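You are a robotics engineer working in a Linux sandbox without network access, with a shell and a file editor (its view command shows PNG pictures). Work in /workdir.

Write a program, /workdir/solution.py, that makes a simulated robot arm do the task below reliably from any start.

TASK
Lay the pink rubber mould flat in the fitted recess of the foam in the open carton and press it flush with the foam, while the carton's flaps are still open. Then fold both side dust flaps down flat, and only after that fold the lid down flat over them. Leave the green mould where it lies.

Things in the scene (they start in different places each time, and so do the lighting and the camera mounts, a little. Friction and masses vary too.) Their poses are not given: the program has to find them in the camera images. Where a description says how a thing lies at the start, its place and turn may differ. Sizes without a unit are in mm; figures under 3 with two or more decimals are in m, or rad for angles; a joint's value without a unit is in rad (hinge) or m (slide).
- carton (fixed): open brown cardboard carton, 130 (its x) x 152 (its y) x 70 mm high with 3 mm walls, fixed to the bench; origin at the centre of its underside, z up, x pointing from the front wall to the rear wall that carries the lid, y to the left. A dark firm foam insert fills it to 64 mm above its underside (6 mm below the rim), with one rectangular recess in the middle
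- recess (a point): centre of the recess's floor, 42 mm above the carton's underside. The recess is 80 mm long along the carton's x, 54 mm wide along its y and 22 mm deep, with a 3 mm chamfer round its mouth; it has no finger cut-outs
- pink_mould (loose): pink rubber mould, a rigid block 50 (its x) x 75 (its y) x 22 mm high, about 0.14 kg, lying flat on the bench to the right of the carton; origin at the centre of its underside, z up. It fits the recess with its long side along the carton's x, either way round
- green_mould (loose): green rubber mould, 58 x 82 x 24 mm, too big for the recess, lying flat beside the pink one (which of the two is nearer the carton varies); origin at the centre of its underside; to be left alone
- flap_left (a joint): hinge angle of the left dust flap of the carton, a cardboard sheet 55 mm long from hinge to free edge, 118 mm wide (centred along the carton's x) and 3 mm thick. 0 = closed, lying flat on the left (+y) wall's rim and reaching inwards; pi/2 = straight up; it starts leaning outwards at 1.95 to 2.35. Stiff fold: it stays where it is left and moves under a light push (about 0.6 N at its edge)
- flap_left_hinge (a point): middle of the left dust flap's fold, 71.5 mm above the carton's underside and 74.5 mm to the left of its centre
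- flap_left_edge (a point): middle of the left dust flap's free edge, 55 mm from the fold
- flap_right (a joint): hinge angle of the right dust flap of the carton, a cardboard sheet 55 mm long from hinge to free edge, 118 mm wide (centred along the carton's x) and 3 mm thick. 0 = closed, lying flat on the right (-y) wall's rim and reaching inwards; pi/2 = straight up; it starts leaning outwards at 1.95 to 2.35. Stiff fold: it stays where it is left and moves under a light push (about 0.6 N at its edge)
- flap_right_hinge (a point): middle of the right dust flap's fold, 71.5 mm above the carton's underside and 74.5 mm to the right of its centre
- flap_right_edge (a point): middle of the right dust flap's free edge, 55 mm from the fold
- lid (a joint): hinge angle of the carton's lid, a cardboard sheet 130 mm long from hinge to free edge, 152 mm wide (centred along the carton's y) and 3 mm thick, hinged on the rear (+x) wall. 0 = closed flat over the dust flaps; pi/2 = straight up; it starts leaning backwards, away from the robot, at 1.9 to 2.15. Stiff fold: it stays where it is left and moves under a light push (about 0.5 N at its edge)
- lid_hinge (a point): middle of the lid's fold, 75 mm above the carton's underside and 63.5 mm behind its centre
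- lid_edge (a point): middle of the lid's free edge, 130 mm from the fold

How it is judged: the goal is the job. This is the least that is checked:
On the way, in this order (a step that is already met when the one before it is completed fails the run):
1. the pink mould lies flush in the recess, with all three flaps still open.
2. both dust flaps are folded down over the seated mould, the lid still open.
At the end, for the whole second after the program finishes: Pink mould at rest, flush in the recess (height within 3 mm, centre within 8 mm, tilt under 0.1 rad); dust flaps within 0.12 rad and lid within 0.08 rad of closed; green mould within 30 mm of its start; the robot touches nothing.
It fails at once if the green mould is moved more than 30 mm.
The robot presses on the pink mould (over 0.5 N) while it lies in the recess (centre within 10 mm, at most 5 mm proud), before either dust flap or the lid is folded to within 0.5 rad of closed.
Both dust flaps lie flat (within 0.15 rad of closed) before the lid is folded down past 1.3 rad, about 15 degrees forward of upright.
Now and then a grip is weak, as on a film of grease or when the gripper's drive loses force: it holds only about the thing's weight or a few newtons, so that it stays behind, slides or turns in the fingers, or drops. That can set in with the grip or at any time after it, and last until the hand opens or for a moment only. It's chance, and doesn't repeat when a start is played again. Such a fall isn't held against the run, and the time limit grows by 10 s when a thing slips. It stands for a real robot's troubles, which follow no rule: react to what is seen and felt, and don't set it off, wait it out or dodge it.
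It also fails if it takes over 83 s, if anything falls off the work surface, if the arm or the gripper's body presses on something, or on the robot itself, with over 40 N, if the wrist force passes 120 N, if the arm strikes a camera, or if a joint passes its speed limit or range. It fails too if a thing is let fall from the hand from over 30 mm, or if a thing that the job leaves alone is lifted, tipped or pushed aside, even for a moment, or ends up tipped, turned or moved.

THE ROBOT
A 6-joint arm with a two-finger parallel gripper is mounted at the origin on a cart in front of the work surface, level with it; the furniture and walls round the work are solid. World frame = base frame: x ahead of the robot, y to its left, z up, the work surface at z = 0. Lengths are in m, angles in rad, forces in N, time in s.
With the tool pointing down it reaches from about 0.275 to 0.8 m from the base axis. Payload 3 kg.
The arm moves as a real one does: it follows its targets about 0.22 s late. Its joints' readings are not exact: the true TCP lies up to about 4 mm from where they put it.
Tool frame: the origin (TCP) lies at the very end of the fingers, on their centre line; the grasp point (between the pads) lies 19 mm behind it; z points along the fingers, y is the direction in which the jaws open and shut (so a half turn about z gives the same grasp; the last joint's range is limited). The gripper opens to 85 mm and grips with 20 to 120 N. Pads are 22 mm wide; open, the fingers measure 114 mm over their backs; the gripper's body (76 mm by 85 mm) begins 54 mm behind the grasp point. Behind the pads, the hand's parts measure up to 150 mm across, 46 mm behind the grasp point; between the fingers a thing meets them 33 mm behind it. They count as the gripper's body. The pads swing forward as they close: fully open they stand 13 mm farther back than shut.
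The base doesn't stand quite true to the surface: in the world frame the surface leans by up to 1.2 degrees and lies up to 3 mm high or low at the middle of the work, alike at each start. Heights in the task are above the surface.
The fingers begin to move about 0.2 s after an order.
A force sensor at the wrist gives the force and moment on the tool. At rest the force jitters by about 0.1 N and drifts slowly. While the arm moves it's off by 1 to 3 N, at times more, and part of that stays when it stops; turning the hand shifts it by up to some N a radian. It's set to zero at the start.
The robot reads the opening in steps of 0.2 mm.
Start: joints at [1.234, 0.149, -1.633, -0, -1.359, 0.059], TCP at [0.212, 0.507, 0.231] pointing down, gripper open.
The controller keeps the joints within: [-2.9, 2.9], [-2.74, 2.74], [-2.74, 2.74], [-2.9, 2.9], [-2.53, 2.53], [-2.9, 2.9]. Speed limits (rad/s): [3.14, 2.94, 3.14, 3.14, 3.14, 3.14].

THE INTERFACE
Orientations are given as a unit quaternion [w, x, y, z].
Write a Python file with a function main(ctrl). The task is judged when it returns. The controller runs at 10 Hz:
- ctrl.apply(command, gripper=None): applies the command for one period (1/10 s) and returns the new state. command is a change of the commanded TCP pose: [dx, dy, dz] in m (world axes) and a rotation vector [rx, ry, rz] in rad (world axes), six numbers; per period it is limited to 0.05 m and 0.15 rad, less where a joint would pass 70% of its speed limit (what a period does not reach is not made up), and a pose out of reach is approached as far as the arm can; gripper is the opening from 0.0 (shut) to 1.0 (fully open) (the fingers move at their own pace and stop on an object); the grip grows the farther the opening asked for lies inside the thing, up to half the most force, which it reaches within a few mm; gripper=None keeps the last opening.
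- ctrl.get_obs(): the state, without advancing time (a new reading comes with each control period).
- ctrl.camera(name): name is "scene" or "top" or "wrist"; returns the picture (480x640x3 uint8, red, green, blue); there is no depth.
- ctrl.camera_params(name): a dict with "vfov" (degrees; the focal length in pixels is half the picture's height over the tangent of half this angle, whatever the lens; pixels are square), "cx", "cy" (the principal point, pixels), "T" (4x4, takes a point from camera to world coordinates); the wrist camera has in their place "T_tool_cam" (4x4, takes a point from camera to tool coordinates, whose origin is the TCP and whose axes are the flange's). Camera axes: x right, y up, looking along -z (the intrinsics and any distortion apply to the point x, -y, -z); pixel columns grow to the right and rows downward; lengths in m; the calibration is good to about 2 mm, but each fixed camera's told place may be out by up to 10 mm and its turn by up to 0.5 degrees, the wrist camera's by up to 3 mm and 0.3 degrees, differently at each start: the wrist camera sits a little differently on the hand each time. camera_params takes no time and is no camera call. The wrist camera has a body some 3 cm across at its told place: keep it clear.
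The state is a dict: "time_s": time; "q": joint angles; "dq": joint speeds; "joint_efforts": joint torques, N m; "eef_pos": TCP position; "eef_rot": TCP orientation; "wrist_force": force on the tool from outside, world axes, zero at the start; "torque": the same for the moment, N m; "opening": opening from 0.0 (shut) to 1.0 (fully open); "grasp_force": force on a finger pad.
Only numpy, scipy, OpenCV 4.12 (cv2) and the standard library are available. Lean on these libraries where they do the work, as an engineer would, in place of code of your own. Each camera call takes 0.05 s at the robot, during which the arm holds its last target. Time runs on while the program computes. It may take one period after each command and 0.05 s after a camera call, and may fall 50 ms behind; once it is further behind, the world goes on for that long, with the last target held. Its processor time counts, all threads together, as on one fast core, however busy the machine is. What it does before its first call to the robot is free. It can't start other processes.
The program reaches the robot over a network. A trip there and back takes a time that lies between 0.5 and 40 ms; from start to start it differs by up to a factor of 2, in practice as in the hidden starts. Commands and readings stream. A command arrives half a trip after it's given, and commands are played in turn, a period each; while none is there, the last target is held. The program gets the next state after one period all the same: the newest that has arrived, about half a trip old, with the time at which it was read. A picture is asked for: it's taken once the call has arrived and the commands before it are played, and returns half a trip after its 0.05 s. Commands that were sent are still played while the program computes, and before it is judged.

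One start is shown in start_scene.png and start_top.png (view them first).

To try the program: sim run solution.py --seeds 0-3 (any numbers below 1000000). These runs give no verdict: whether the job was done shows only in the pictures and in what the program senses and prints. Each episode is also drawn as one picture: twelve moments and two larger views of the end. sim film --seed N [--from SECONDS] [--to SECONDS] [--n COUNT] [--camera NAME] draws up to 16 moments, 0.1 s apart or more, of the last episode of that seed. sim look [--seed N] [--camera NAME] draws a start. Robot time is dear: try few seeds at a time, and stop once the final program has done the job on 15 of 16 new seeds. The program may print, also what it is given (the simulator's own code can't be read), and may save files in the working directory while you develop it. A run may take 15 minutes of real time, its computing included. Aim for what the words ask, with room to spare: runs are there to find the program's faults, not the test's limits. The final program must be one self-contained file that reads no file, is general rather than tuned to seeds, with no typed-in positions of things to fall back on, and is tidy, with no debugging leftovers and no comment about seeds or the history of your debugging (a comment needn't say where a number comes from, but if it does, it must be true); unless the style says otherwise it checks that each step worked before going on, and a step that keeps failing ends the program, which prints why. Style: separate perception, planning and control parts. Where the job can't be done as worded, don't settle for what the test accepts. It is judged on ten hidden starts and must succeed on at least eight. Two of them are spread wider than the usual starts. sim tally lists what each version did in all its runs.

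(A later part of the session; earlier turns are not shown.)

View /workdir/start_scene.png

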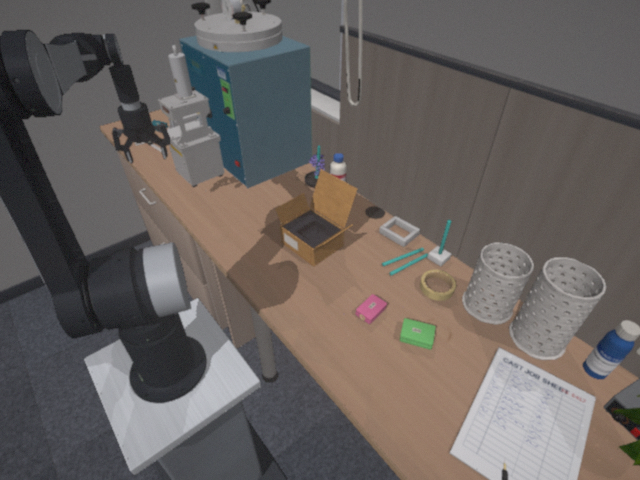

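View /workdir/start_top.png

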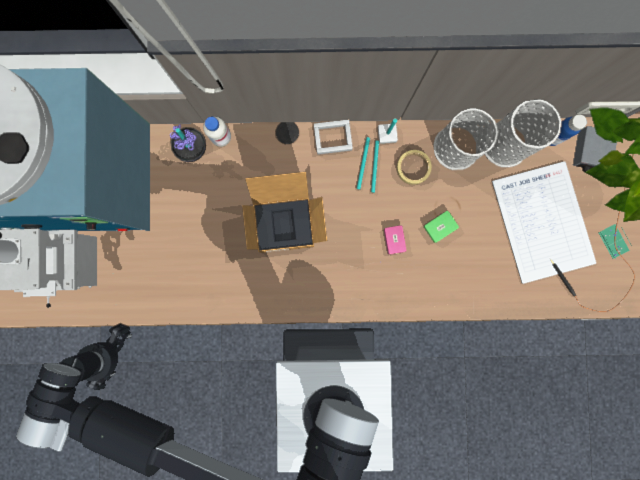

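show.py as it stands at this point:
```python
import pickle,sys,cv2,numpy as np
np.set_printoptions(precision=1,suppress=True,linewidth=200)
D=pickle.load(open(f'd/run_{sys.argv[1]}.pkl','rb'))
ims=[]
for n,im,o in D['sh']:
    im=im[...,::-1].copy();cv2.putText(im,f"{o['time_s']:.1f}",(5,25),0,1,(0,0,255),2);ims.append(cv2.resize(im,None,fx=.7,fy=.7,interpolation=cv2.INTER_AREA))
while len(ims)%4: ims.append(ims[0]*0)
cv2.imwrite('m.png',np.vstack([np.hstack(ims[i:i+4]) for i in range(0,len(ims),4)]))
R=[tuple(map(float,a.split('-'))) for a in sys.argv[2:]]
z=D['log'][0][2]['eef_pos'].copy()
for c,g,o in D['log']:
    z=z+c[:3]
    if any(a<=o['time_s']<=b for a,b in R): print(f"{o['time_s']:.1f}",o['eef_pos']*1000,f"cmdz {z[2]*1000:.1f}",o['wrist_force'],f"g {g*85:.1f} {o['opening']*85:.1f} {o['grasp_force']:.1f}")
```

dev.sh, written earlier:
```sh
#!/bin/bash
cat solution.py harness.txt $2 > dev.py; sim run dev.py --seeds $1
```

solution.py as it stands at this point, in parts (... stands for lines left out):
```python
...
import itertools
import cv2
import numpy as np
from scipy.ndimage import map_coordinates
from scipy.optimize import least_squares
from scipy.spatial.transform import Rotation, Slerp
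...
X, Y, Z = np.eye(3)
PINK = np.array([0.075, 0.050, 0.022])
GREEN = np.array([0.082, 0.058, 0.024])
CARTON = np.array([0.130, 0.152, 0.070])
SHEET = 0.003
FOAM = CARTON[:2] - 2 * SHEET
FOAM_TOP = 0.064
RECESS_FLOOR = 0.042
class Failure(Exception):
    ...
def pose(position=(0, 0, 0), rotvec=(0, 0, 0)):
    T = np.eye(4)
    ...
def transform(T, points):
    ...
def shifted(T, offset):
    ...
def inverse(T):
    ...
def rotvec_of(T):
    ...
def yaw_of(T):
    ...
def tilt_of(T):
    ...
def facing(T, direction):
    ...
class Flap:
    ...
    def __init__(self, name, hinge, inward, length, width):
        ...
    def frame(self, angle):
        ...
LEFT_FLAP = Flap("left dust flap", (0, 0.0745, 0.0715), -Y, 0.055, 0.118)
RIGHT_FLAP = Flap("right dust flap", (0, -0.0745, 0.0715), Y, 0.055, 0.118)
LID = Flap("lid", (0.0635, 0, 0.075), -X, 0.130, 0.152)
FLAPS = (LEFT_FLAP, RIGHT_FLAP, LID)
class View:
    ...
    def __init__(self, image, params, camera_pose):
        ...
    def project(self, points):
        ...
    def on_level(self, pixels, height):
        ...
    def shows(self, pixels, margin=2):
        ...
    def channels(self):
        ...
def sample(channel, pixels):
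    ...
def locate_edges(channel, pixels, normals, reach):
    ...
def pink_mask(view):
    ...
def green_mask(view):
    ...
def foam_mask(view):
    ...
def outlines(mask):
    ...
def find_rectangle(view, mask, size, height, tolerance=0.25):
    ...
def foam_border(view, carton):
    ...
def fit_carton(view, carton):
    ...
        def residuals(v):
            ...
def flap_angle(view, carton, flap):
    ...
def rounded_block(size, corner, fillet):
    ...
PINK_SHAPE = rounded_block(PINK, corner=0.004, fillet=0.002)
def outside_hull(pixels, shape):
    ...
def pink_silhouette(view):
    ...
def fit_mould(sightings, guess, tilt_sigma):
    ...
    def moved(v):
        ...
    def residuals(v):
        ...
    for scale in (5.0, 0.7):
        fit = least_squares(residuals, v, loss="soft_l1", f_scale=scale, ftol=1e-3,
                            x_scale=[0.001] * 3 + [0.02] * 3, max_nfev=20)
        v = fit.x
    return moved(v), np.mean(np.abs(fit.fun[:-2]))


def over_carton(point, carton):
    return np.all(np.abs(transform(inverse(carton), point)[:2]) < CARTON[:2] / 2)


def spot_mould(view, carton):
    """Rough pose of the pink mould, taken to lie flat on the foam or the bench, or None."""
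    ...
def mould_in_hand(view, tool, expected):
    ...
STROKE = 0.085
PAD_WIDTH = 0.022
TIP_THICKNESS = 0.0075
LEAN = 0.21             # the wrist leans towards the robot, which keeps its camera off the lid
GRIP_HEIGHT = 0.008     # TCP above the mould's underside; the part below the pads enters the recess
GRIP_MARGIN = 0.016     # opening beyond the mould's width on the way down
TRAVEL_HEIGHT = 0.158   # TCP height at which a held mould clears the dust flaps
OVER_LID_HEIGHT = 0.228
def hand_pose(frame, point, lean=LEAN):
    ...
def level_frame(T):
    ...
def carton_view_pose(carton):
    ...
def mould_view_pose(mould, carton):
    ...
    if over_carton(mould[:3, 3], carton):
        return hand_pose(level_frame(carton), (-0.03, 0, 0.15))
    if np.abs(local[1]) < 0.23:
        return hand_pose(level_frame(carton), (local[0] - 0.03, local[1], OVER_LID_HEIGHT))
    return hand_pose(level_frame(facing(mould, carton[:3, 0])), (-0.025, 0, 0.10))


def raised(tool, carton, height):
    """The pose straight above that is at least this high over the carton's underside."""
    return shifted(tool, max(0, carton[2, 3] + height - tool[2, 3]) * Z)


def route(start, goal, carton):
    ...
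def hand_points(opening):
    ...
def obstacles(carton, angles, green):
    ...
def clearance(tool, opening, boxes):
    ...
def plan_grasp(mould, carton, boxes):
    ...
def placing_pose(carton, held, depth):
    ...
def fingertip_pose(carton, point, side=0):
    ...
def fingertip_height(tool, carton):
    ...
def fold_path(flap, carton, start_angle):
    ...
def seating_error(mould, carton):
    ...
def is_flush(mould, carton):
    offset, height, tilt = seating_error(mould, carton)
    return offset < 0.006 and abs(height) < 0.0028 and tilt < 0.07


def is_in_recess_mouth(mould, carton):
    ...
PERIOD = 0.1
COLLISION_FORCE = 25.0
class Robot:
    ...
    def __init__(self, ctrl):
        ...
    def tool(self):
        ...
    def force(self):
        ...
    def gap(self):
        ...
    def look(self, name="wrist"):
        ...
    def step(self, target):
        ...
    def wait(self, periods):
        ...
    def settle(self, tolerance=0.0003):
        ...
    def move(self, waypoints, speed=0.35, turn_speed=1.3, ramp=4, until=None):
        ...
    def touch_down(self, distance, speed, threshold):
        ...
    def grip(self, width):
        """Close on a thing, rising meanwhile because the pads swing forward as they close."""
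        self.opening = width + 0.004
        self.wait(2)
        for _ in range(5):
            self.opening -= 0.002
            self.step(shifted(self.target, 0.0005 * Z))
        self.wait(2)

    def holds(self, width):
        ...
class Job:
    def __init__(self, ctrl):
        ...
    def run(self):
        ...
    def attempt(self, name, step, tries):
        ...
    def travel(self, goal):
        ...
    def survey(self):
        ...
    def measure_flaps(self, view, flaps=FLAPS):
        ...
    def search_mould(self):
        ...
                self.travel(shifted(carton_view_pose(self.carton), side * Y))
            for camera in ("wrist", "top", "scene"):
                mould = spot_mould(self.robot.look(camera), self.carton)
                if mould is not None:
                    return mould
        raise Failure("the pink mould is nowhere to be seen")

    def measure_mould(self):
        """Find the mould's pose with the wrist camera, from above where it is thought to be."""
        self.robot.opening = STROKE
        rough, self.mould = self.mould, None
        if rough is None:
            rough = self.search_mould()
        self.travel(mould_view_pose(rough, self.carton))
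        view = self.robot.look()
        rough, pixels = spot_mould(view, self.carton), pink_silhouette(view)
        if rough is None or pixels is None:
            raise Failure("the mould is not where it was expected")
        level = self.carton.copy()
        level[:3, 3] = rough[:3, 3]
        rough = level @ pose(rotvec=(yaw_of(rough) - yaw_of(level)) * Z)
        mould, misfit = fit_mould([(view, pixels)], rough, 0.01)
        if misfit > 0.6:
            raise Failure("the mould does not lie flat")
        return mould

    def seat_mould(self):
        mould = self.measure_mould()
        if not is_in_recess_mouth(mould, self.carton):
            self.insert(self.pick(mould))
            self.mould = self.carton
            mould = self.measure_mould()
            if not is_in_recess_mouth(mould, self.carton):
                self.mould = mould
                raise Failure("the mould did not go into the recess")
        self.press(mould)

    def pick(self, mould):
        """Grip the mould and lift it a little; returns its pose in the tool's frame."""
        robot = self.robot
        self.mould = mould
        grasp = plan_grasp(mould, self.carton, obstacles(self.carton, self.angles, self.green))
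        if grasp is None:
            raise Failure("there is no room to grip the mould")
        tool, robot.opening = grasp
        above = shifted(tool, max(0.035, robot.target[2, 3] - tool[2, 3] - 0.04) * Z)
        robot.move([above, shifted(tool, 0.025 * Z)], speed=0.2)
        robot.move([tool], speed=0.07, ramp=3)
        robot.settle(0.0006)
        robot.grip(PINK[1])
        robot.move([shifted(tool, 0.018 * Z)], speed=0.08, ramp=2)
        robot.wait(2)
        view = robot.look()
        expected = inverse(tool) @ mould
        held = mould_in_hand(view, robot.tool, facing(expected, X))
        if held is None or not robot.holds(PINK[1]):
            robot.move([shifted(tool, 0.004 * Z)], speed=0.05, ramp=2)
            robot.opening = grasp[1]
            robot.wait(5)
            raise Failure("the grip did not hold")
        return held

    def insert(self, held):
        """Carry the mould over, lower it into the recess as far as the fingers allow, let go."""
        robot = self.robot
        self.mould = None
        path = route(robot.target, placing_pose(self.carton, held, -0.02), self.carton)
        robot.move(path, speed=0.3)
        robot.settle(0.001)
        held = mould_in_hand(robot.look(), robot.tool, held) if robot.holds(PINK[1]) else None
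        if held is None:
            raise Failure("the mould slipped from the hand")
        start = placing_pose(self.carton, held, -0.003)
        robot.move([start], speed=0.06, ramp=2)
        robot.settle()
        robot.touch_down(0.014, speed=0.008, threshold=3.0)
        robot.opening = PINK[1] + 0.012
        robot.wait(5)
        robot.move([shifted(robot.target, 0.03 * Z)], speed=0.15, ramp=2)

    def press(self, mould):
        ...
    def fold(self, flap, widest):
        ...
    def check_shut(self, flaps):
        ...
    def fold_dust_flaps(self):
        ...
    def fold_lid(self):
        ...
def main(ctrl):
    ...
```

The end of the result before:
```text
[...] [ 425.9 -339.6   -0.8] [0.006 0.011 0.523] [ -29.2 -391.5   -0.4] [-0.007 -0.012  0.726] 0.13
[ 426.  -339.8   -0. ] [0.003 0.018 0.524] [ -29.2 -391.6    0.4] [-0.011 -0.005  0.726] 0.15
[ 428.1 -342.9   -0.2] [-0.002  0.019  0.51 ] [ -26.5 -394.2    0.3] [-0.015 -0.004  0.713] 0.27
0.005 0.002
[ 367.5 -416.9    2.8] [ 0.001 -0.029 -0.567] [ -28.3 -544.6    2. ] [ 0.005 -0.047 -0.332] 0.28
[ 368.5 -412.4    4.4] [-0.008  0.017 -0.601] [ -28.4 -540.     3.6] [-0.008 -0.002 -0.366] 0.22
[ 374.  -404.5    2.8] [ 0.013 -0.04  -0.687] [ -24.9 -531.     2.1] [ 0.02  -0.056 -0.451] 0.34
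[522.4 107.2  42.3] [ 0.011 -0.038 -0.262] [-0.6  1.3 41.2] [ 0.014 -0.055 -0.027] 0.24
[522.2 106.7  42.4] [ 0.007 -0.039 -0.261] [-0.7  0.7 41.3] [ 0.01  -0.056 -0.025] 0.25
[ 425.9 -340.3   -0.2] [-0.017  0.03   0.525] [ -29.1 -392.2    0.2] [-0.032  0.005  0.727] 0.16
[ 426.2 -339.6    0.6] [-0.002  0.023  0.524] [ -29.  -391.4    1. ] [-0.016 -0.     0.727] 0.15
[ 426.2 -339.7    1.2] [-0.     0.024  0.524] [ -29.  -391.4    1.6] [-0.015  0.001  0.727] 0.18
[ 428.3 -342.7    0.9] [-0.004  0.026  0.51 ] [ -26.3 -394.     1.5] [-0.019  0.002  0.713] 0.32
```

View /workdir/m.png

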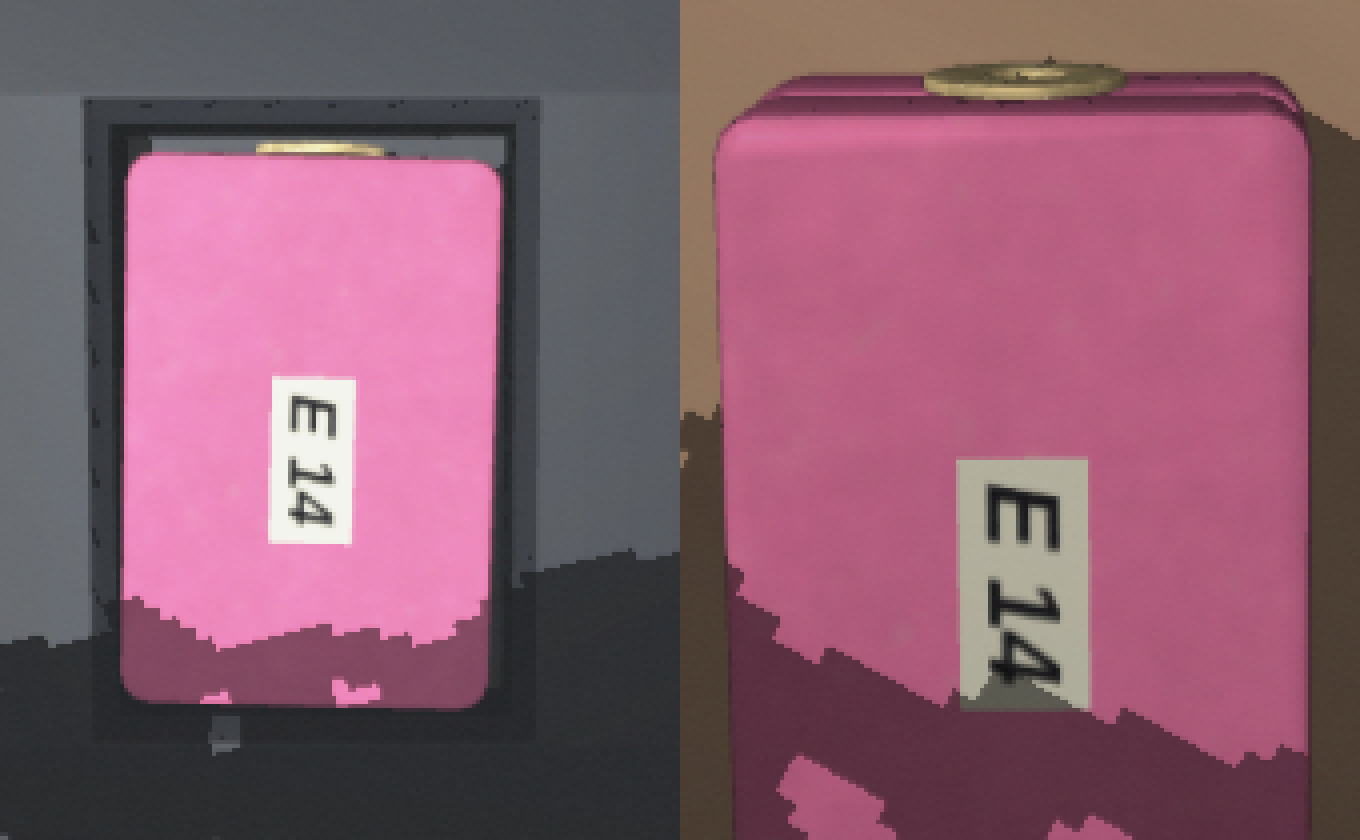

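```bash
cd /workdir; python3 - <<'E'
s=open('solution.py').read()
def rep(a,b):
    global s
    assert s.count(a)==1,a
    s=s.replace(a,b)
def between(a,b,new):
    global s
    i=s.index(a);j=s.index(b,i);s=s[:i]+new+s[j:]
rep("def over_carton(",'''def about_middle(mould, rotvec):
    return mould @ pose(PINK[2] / 2 * Z, rotvec) @ pose(-PINK[2] / 2 * Z)


def laid_flat(mould, carton):
    """The same pose, turned about the mould's middle to lie parallel to the bench."""
    local = inverse(carton) @ mould
    middle = transform(local, PINK[2] / 2 * Z)
    return carton @ pose(middle - PINK[2] / 2 * Z, yaw_of(local) * Z)


def fit_flat_mould(sighting, rough, carton):
    """The mould's pose if it lies flat on the bench, on the foam or in the recess, else None."""
    mould, misfit = fit_mould([sighting], laid_flat(rough, carton), 0.02)
    local = inverse(carton) @ mould
    levels = (RECESS_FLOOR, FOAM_TOP) if over_carton(mould[:3, 3], carton) else (0,)
    slack = 0.0025 + 0.015 * np.hypot(*local[:2, 3])
    supported = min(abs(local[2, 3] - level) for level in levels) < slack
    return laid_flat(mould, carton) if misfit < 0.5 and tilt_of(local) < 0.1 and supported else None


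def fit_crooked_mould(sightings, rough):
    """The mould's pose, however it lies, from two or more views."""
    tilts = (0 * X, 0.6 * X, -0.6 * X, 0.6 * Y, -0.6 * Y, 1.5 * X, 1.5 * Y)
    fits = [fit_mould(sightings, about_middle(rough, tilt), 1.0) for tilt in tilts]
    mould, misfit = min(fits, key=lambda fit: fit[1])
    if misfit > 2.0:
        raise Failure("the mould's model does not match the pictures")
    return mould if mould[2, 2] >= 0 else about_middle(mould, np.pi * X)


def over_carton(''')
between("    def measure_mould(self)","    def seat_mould",'''    def sight_mould(self, viewpoint):
        self.travel(viewpoint)
        view = self.robot.look()
        pixels = pink_silhouette(view)
        if pixels is None:
            raise Failure("the mould is not where it was expected")
        return view, pixels

    def measure_mould(self):
        """Find the mould's pose with the wrist camera, from above where it is thought to be."""
        self.robot.opening = STROKE
        rough, self.mould = self.mould, None
        if rough is None:
            rough = self.search_mould()
        first = self.sight_mould(mould_view_pose(rough, self.carton))
        rough = spot_mould(first[0], self.carton)
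        if rough is None:
            raise Failure("the mould is not where it was expected")
        mould = fit_flat_mould(first, rough, self.carton)
        if mould is None:
            second = self.sight_mould(second_view_pose(rough, self.carton))
            mould = fit_crooked_mould([first, second], rough)
        self.mould = mould
        return mould

''')
rep("def raised(",'''def second_view_pose(mould, carton):
    """A view of the mould from a little to the side, away from the carton's middle."""
    side = np.copysign(0.05, transform(inverse(carton), mould[:3, 3])[1])
    return shifted(mould_view_pose(mould, carton), side * carton[:3, 1])


def raised(''')
rep("return offset < 0.006 and abs(height) < 0.0028 and tilt < 0.07","return offset < 0.006 and height < 0.0025 and tilt < 0.1")
rep('''        self.opening = width + 0.004
        self.wait(2)
''','''        self.opening = width + 0.004
        self.step(shifted(self.target, 0.0012 * Z))
        self.wait(1)
''')
rep('''        self.wait(2)

    def holds''','''        self.wait(1)

    def holds''')
between("        robot.wait(2)\n        view = robot.look()","    def insert",'''        robot.wait(2)
        held = self.check_grip(inverse(tool) @ mould)
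        if held is None:
            self.let_go(PINK[1])
            raise Failure("the grip did not hold")
        return held

    def check_grip(self, expected):
        view = self.robot.look()
        return mould_in_hand(view, self.robot.tool, expected) if self.robot.holds(PINK[1]) else None

    def let_go(self, width):
        self.robot.opening = width + 0.012
        self.robot.wait(4)
        self.robot.move([shifted(self.robot.target, 0.03 * Z)], speed=0.15, ramp=2)

''')
between("        robot.move(path, speed=0.3)","    def press",'''        robot.move(path, until=lambda: not robot.holds(PINK[1]))
        robot.settle(0.001)
        held = self.check_grip(held)
        if held is None:
            raise Failure("the mould slipped from the hand")
        robot.move([placing_pose(self.carton, held, -0.003)], speed=0.06, ramp=2)
        robot.settle()
        robot.touch_down(0.015, speed=0.01, threshold=3.0)
        self.let_go(PINK[1])

''')
s=s.replace("                self.mould = mould\n                raise","                raise").replace("            self.mould = mould\n            raise","            raise")
s=s.replace("        robot = self.robot\n        self.mould = mould\n","        robot = self.robot\n")
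open('solution.py','w').write(s)
E
cat > mkdrop.py <<'E'
import sys
open('drop.txt','w').write(f'''
_D={sys.argv[1]}
_o=[0]
def _hook(s,g):
    J=_J[0]
    if _o[0]>0: _o[0]-=1; return 0.66
    if _D and s.log and J.carton is not None:
        o=s.log[-1][2]; p=transform(inverse(J.carton),o['eef_pos'])
        y,z=_D[0]
        if o['grasp_force']>30 and p[1]>y and (p[2]>z if z>0 else p[2]<-z):
            print(_t(),'DROP',np.round(p*1000)); _D.pop(0); _o[0]=2; return 0.66
    return g
Job.fold_dust_flaps=lambda s:None
Job.fold_lid=lambda s:None
''')
E
python3 mkdrop.py "[(-.40,.14),(-.30,.14),(-.06,.14)]"; ./dev.sh 3 drop.txt;  python3 mkdrop.py "[(-.12,.14),(-.02,.1)]"; ./dev.sh 4 drop.txt; python3 mkdrop.py "[(-.19,.14)]"; ./dev.sh 5 drop.txt
```

```text
seed 3: ran (32.79 s, 0.48 s of it while the program computed)
  peaks (forces smoothed over 0.04 s; joint_speed as a share of its limit): {'wrist_N': 14.59, 'joint_speed': 0.51}
  printed:
      2.3 fit_carton [[416.  166.5   4. ] [0.004 0.016 0.046]]
      2.3 flap_angle 2.2200
      2.3 flap_angle 2.2600
      2.3 flap_angle 0.0200
      5.0 fit_mould [[ -62.3 -412.2   -1.2] [ 0.017 -0.012  0.056]] misfit 0.29
      5.0 plan_grasp [[ 372.4 -248.3   10.2] [-3.108 -0.156 -0.303]] 0.0660
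      8.1 fit_mould [[ -64.6 -409.8   14.1] [ 0.011 -0.041  0.048]] misfit 0.55
      8.1 mould_in_hand [[-1.9 -0.5  8.2] [-3.125 -0.012 -0.264]]
      8.9 DROP [ -59. -395.  146.]
    seating the mould: the mould slipped from the hand
     12.1 fit_mould [[ -49.  -232.8   -1.6] [-0.005 -0.027 -0.869]] misfit 0.21
     12.1 plan_grasp [[377.4 -68.2  10.3] [ 2.789 -1.217  0.269]] 0.0660
     15.2 fit_mould [[ -50.4 -232.2   14.6] [-0.015 -0.042 -0.875]] misfit 0.55
     15.2 mould_in_hand [[-2.1 -0.4  8.2] [-3.126 -0.01  -0.263]]
     16.0 DROP [ -49. -229.  146.]
    seating the mould: the mould slipped from the hand
     18.5 fit_mould [[ -63.6 -184.2   -3.6] [-0.01  -0.001 -1.123]] misfit 0.24
     18.5 plan_grasp [[360.9 -20.3   8.7] [-1.511 -2.524 -0.151]] 0.0660
     23.7 fit_mould [[ -65.2 -185.9   15.5] [-0.001  0.012 -1.123]] misfit 0.24
     23.7 mould_in_hand [[-4.5 -0.7  4.1] [-0.     2.937  0.008]]
     25.8 DROP [-37. -44. 166.]
    seating the mould: the arm did not reach its target
     30.6 fit_mould [[-6.  34.2 61.1] [0.003 0.004 0.088]] misfit 0.19
     30.6 plan_grasp None
    seating the mould: there is no room to grip the mould
     31.4 fit_mould [[-6.  34.2 61.2] [0.003 0.006 0.088]] misfit 0.18
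     31.4 plan_grasp None
    seating the mould: there is no room to grip the mould
    Stopped: seating the mould failed 5 times, last because there is no room to grip the mould
    tag 44899 t  31.4 qmin [-0.68 -0.68 -2.43 -0.24 -1.42 -2.88] qmax [ 1.23  0.22 -1.63  0.22 -0.71  1.03] Fmax 7.7 at 7.3667
seed 3 drawn, picture: /workdir/pics/film_5_3.png
1 run
seed 4: ran (47.69 s, 1.74 s of it while the program computed)
  peaks (forces smoothed over 0.04 s; joint_speed as a share of its limit): {'wrist_N': 20.48, 'joint_speed': 0.25}
  printed:
      2.4 fit_carton [[504.1 218.7  -0.2] [-0.005  0.019 -0.202]]
      2.4 flap_angle 2.3000
      2.4 flap_angle 2.3800
      2.4 flap_angle 2.0400
      5.2 fit_mould [[ 137.4 -436.3   -5. ] [ 0.019 -0.02  -0.369]] misfit 0.25
      5.2 plan_grasp [[ 550.9 -236.5    3.1] [ 2.938 -0.861  0.282]] 0.0660
      8.5 fit_mould [[ 135.2 -436.3   11.6] [ 0.001 -0.005 -0.368]] misfit 0.27
      8.5 mould_in_hand [[-1.3 -0.8  6.8] [-3.121 -0.    -0.319]]
     10.4 DROP [  3. -99. 165.]
    seating the mould: the mould slipped from the hand
     12.7 fit_mould [[ 0.1 -2.3 60.7] [-0.073 -0.    -0.001]] misfit 0.77
     13.9 fit_mould [[-1.  -1.4 53.5] [-0.012  0.033 -0.003]] misfit 2.03
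     13.9 fit_mould [[-1.1  3.1 53.3] [ 0.334  0.022 -0.003]] misfit 1.48
     13.9 fit_mould [[-0.9 -5.2 54. ] [-0.438  0.016  0.004]] misfit 1.15
     13.9 fit_mould [[-1.  -1.4 53.5] [-0.011  0.029 -0.003]] misfit 2.03
     13.9 fit_mould [[-1.  -1.4 53.6] [-0.013  0.029 -0.004]] misfit 2.03
     13.9 fit_mould [[-1.   3.1 53.3] [ 0.335  0.018 -0.002]] misfit 1.48
     13.9 fit_mould [[-1.  -1.4 53.5] [-0.012  0.03  -0.003]] misfit 2.03
     19.1 fit_mould [[-3.4 -2.  59.4] [-0.002 -0.013  0.   ]] misfit 0.80
     20.3 fit_mould [[-2.3 -1.8 50.4] [ 0.033 -0.039  0.001]] misfit 1.54
     20.3 fit_mould [[-2.5  2.1 52.5] [ 0.332 -0.035  0.002]] misfit 1.03
     20.3 fit_mould [[-2.6 -5.8 51.9] [-0.408 -0.02  -0.007]] misfit 0.68
     20.3 fit_mould [[-2.3 -1.8 50.4] [ 0.033 -0.039  0.001]] misfit 1.54
     20.3 fit_mould [[-2.3 -1.8 50.4] [ 0.033 -0.039  0.001]] misfit 1.54
     20.3 fit_mould [[-2.4  2.1 52.5] [ 0.331 -0.04   0.002]] misfit 1.03
     20.3 fit_mould [[-2.3 -1.8 50.4] [ 0.033 -0.039  0.001]] misfit 1.54
    seating the mould: the mould is not flush after pressing
     21.7 fit_mould [[-1.3 -2.1 59.9] [-0.008  0.009 -0.   ]] misfit 1.06
     22.8 fit_mould [[-2.8 -1.6 49.5] [ 0.045 -0.007 -0.   ]] misfit 1.73
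     22.8 fit_mould [[-2.5  2.1 52.5] [ 0.33  -0.031  0.001]] misfit 1.24
     22.8 fit_mould [[-2.6 -5.7 51.6] [-0.406 -0.016 -0.007]] misfit 0.89
     22.8 fit_mould [[-2.8 -1.6 49.5] [ 0.046 -0.006 -0.   ]] misfit 1.73
     22.8 fit_mould [[-2.8 -1.6 49.5] [ 0.046 -0.007 -0.   ]] misfit 1.73
     22.8 fit_mould [[-2.5  2.1 52.5] [ 0.33  -0.036  0.001]] misfit 1.24
     22.8 fit_mould [[-2.8 -1.6 49.5] [ 0.046 -0.006 -0.   ]] misfit 1.73
     27.7 fit_mould [[-3.6 -2.1 59.5] [ 0.001 -0.01   0.001]] misfit 0.86
     28.9 fit_mould [[-3.2 -2.2 49.8] [0.022 0.002 0.002]] misfit 1.63
     28.9 fit_mould [[-3.1  1.9 52.4] [ 0.331 -0.015  0.002]] misfit 1.20
     28.9 fit_mould [[-2.9 -6.  52. ] [-0.415 -0.013 -0.005]] misfit 0.75
     28.9 fit_mould [[-3.2 -2.2 49.8] [0.023 0.002 0.002]] misfit 1.63
     28.9 fit_mould [[-3.2 -2.2 49.8] [0.023 0.002 0.002]] misfit 1.63
     28.9 fit_mould [[-3.1  1.9 52.4] [ 0.33  -0.015  0.002]] misfit 1.20
     28.9 fit_mould [[-3.2 -2.2 49.8] [0.023 0.002 0.002]] misfit 1.63
    seating the mould: the mould is not flush after pressing
     30.3 fit_mould [[-3.9 -2.  59.8] [ 0.006 -0.015  0.   ]] misfit 0.93
     31.5 fit_mould [[-3.  -1.9 49.5] [ 0.033 -0.012  0.001]] misfit 1.67
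     31.5 fit_mould [[-2.8  1.9 52.3] [ 0.33  -0.04   0.002]] misfit 1.16
     31.5 fit_mould [[-2.8 -5.8 51.5] [-0.405 -0.021 -0.007]] misfit 0.79
     31.5 fit_mould [[-3.  -1.9 49.5] [ 0.032 -0.011  0.001]] misfit 1.67
     31.5 fit_mould [[-3.  -1.9 49.5] [ 0.032 -0.012  0.001]] misfit 1.67
     31.5 fit_mould [[-2.8  1.9 52.3] [ 0.33  -0.04   0.002]] misfit 1.16
     31.5 fit_mould [[-3.  -1.9 49.5] [ 0.033 -0.011  0.001]] misfit 1.67
     36.3 fit_mould [[-2.4 -2.2 60. ] [ 0.005 -0.    -0.   ]] misfit 1.22
     37.5 fit_mould [[-2.8 -2.1 49.5] [ 0.035 -0.021  0.003]] misfit 1.77
     37.5 fit_mould [[-2.8  1.7 52.4] [ 0.33  -0.037  0.004]] misfit 1.29
     37.5 fit_mould [[-2.8 -6.1 51.8] [-0.409 -0.021 -0.005]] misfit 0.90
     37.5 fit_mould [[-2.9 -2.1 49.4] [ 0.036 -0.019  0.003]] misfit 1.77
     37.5 fit_mould [[-2.9 -2.1 49.4] [ 0.036 -0.019  0.003]] misfit 1.77
     37.5 fit_mould [[-2.8  1.7 52.3] [ 0.33  -0.036  0.004]] misfit 1.29
     37.5 fit_mould [[-2.9 -2.1 49.4] [ 0.034 -0.019  0.003]] misfit 1.77
    seating the mould: the mould is not flush after pressing
     38.9 fit_mould [[-4.4 -2.2 60.6] [-0.001  0.001  0.001]] misfit 1.19
     40.0 fit_mould [[-3.2 -2.3 49.9] [ 0.022 -0.008  0.005]] misfit 1.94
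     40.0 fit_mould [[-3.   1.7 52.6] [ 0.329 -0.026  0.003]] misfit 1.41
     40.0 fit_mould [[-2.9 -6.  51.8] [-0.408 -0.022 -0.006]] misfit 1.04
     40.0 fit_mould [[-3.2 -2.3 49.8] [ 0.024 -0.006  0.005]] misfit 1.94
     40.0 fit_mould [[-3.2 -2.3 49.8] [ 0.024 -0.007  0.005]] misfit 1.94
     40.0 fit_mould [[-3.1  1.7 52.5] [ 0.329 -0.023  0.003]] misfit 1.41
     40.0 fit_mould [[-3.2 -2.3 49.8] [ 0.024 -0.006  0.005]] misfit 1.94
     45.0 fit_mould [[-2.9 -2.1 63.3] [ 0.01  -0.08   0.003]] misfit 1.39
     46.1 fit_mould [[-3.4 -2.4 49.7] [ 0.038 -0.001 -0.   ]] misfit 1.91
     46.1 fit_mould [[-3.1  1.4 52.6] [ 0.328 -0.024  0.001]] misfit 1.48
     46.1 fit_mould [[-3.  -6.4 51.8] [-0.416 -0.02  -0.009]] misfit 1.01
     46.1 fit_mould [[-3.3 -2.4 49.7] [ 0.039 -0.002 -0.001]] misfit 1.91
     46.1 fit_mould [[-3.3 -2.4 49.7] [ 0.039 -0.002 -0.   ]] misfit 1.91
     46.1 fit_mould [[-3.1  1.4 52.6] [ 0.328 -0.021  0.001]] misfit 1.48
     46.1 fit_mould [[-3.4 -2.4 49.7] [ 0.039  0.001 -0.001]] misfit 1.91
    seating the mould: the mould is not flush after pressing
    Stopped: seating the mould failed 5 times, last because the mould is not flush after pressing
    tag 23592 t  46.1 qmin [-0.32 -0.18 -2.08 -0.18 -1.36  0.06] qmax [ 1.23  0.39 -1.63  0.   -0.7   0.89] Fmax 22.9 at 7.8
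seed 4 drawn, picture: /workdir/pics/film_6_4.png
1 run
seed 5: ran (23.69 s, 1.08 s of it while the program computed)
  peaks (forces smoothed over 0.04 s; joint_speed as a share of its limit): {'wrist_N': 17.23, 'joint_speed': 0.52}
  printed:
      2.4 fit_carton [[433.3 240.3   2.3] [-0.005  0.018 -0.106]]
      2.4 flap_angle 2.3800
      2.4 flap_angle 2.3400
      2.4 flap_angle 2.1400
      5.5 fit_mould [[  85.6 -490.    -5.4] [ 0.017 -0.025  0.5  ]] misfit 0.23
      5.5 plan_grasp [[ 466.6 -256.2    6.1] [-3.027 -0.605 -0.29 ]] 0.0660
      8.5 fit_mould [[  83.9 -488.7   11.1] [ 0.007 -0.005  0.5  ]] misfit 0.27
      8.5 mould_in_hand [[-1.3 -0.1  7.3] [-3.123  0.002 -0.32 ]]
     10.3 DROP [   5. -169.  163.]
    seating the mould: the mould slipped from the hand
     12.7 fit_mould [[ 2.2 12.8 54.5] [ 0.132 -0.051 -0.01 ]] misfit 0.88
     14.0 fit_mould [[ 0.8 11.5 48.9] [ 0.005  0.031 -0.004]] misfit 1.49
     14.0 fit_mould [[ 1.6 17.1 54.5] [ 0.623 -0.004 -0.006]] misfit 0.32
     14.0 fit_mould [[ 0.9  9.4 49.6] [-0.153  0.019 -0.005]] misfit 1.33
     14.0 fit_mould [[ 0.8 11.5 48.9] [ 0.005  0.031 -0.004]] misfit 1.49
     14.0 fit_mould [[ 0.8 11.5 48.9] [ 0.005  0.03  -0.004]] misfit 1.49
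     14.0 fit_mould [[ 1.6 17.1 54.5] [ 0.623 -0.004 -0.006]] misfit 0.32
     14.0 fit_mould [[ 0.9  9.5 49.6] [-0.153  0.019 -0.005]] misfit 1.33
     14.0 plan_grasp None
    seating the mould: there is no room to grip the mould
     15.4 fit_mould [[ 2.2 12.8 54.5] [ 0.132 -0.041 -0.008]] misfit 0.87
     16.7 fit_mould [[ 0.7 11.5 48.9] [ 0.006  0.036 -0.003]] misfit 1.49
     16.7 fit_mould [[ 1.6 17.1 54.5] [ 0.624 -0.002 -0.007]] misfit 0.30
     16.7 fit_mould [[ 0.9  9.4 49.6] [-0.156  0.023 -0.004]] misfit 1.32
     16.7 fit_mould [[ 0.7 11.5 48.9] [ 0.006  0.035 -0.003]] misfit 1.49
     16.7 fit_mould [[ 0.8 11.5 48.9] [ 0.006  0.035 -0.003]] misfit 1.49
     16.7 fit_mould [[ 1.6 17.1 54.5] [ 0.624 -0.002 -0.007]] misfit 0.30
     16.7 fit_mould [[ 0.9  9.4 49.6] [-0.156  0.022 -0.004]] misfit 1.32
     16.7 plan_grasp None
    seating the mould: there is no room to grip the mould
     18.1 fit_mould [[ 2.3 12.9 54.6] [ 0.136 -0.048 -0.007]] misfit 0.88
     19.4 fit_mould [[ 0.9  9.4 49.7] [-0.155  0.022 -0.004]] misfit 1.34
     19.4 fit_mould [[ 1.6 17.1 54.5] [ 0.624 -0.003 -0.007]] misfit 0.31
     19.4 fit_mould [[ 0.9  9.4 49.7] [-0.155  0.023 -0.004]] misfit 1.34
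     19.4 fit_mould [[ 0.9  9.4 49.7] [-0.156  0.021 -0.004]] misfit 1.34
     19.4 fit_mould [[ 0.9  9.4 49.7] [-0.156  0.021 -0.004]] misfit 1.34
     19.4 fit_mould [[ 1.6 17.1 54.5] [ 0.624 -0.003 -0.007]] misfit 0.31
     19.4 fit_mould [[ 0.9  9.4 49.7] [-0.155  0.022 -0.004]] misfit 1.34
     19.4 plan_grasp None
    seating the mould: there is no room to grip the mould
     20.9 fit_mould [[ 2.1 12.8 54.5] [ 0.131 -0.042 -0.008]] misfit 0.87
     22.2 fit_mould [[ 0.7 11.6 48.9] [ 0.006  0.036 -0.003]] misfit 1.49
     22.2 fit_mould [[ 1.6 17.1 54.5] [ 0.625 -0.003 -0.007]] misfit 0.30
     22.2 fit_mould [[ 0.8  9.4 49.6] [-0.155  0.025 -0.003]] misfit 1.33
     22.2 fit_mould [[ 0.7 11.6 48.9] [ 0.005  0.035 -0.003]] misfit 1.49
     22.2 fit_mould [[ 0.7 11.6 48.9] [ 0.005  0.034 -0.003]] misfit 1.49
     22.2 fit_mould [[ 1.6 17.1 54.5] [ 0.625 -0.003 -0.007]] misfit 0.30
     22.2 fit_mould [[ 0.8  9.4 49.6] [-0.155  0.025 -0.003]] misfit 1.33
     22.2 plan_grasp None
    seating the mould: there is no room to grip the mould
    Stopped: seating the mould failed 5 times, last because there is no room to grip the mould
    tag 85923 t  22.2 qmin [-0.59 -0.36 -2.22 -0.19 -1.36 -1.09] qmax [ 1.23  0.3  -1.63  0.22 -0.79  0.98] Fmax 17.2 at 7.85
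seed 5 drawn, picture: /workdir/pics/film_7_5.png
1 run
```

```bash
cd /workdir; python3 show.py 44899; cp m.png m1.png; python3 show.py 23592 9.5-12; python3 -c "
import cv2;cv2.imwrite('m2.png',cv2.imread('m.png')[:1008])"; python3 show.py 85923;python3 -c "
import cv2,numpy as np;cv2.imwrite('m2.png',np.vstack([cv2.imread('m2.png'),cv2.imread('m.png')[336:1008]]))"
```

View /workdir/m1.png

View /workdir/m2.png

```text
9.6 [ 524.9 -138.9  163.3] cmdz 158.4 [0.5 0.6 0.2] g 44.0 49.0 62.2
9.7 [ 515.7 -106.1  163.9] cmdz 158.5 [ 0.6 -0.1 -0.3] g 44.0 49.0 62.1
9.8 [506.1 -72.9 164.1] cmdz 158.7 [ 0.3 -0.2  0. ] g 44.0 49.0 62.1
9.9 [496.5 -40.2 164.3] cmdz 158.8 [-1.2 -0.8 -1.1] g 44.0 49.0 62.1
10.0 [487.3  -7.9 164.5] cmdz 158.6 [-1.4 -0.9 -0.6] g 44.0 49.0 62.1
10.1 [482.2  24.4 165. ] cmdz 158.4 [-1.8 -0.5 -1.8] g 44.0 49.0 62.1
10.2 [480.6  56.  164.6] cmdz 158.2 [-1.3 -0.1 -1.6] g 44.0 49.0 62.2
10.3 [484.3  88.4 164.9] cmdz 158.0 [ 0.2  0.4 -2.8] g 44.0 49.0 62.1
10.4 [490.3 121.2 165.3] cmdz 157.8 [-0.4  0.7 -3.8] g 44.0 49.0 62.1
10.5 [496.5 154.1 165.3] cmdz 141.3 [-0.3  0.2 -2.9] g 56.1 49.0 62.1
10.6 [501.5 183.1 161.5] cmdz 116.0 [ 0.5  1.1 -1.4] g 56.1 49.0 62.1
10.7 [504.  201.8 148.6] cmdz 99.1 [-0.5  1.4  1.5] g 56.1 55.9 0.0
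10.8 [506.7 211.7 131.9] cmdz 99.1 [ 0.4 -0.  -1.9] g 44.0 56.1 0.0
10.9 [509.2 216.4 119.4] cmdz 99.1 [ 0.   0.9 -0.5] g 44.0 56.1 0.0
11.0 [508.1 217.2 109.7] cmdz 99.1 [ 0.8  1.2 -0.2] g 44.0 46.6 0.0
11.1 [506.9 217.6 104.7] cmdz 99.1 [-0.   1.1  0.1] g 44.0 44.1 0.0
11.2 [506.5 218.1 102.6] cmdz 99.1 [0.2 0.5 0.1] g 44.0 44.1 0.0
11.3 [506.3 218.4 101.5] cmdz 99.1 [-0.   0.6  0.3] g 44.0 44.1 0.0
11.4 [506.  218.4 100.7] cmdz 99.1 [-0.3  0.8  0.1] g 44.0 44.1 0.0
11.6 [505.8 218.4 100. ] cmdz 107.3 [0.1 0.6 0. ] g 85.0 44.1 0.0
11.7 [505.8 218.5 100. ] cmdz 123.7 [ 0.3  0.8 -0. ] g 85.0 44.1 0.0
11.8 [502.9 216.2 101.7] cmdz 148.2 [-0.2  0.5 -1.3] g 85.0 53.6 0.0
11.9 [502.6 214.8 116. ] cmdz 157.7 [-0.7 -0.4  1.3] g 85.0 67.9 0.0
```

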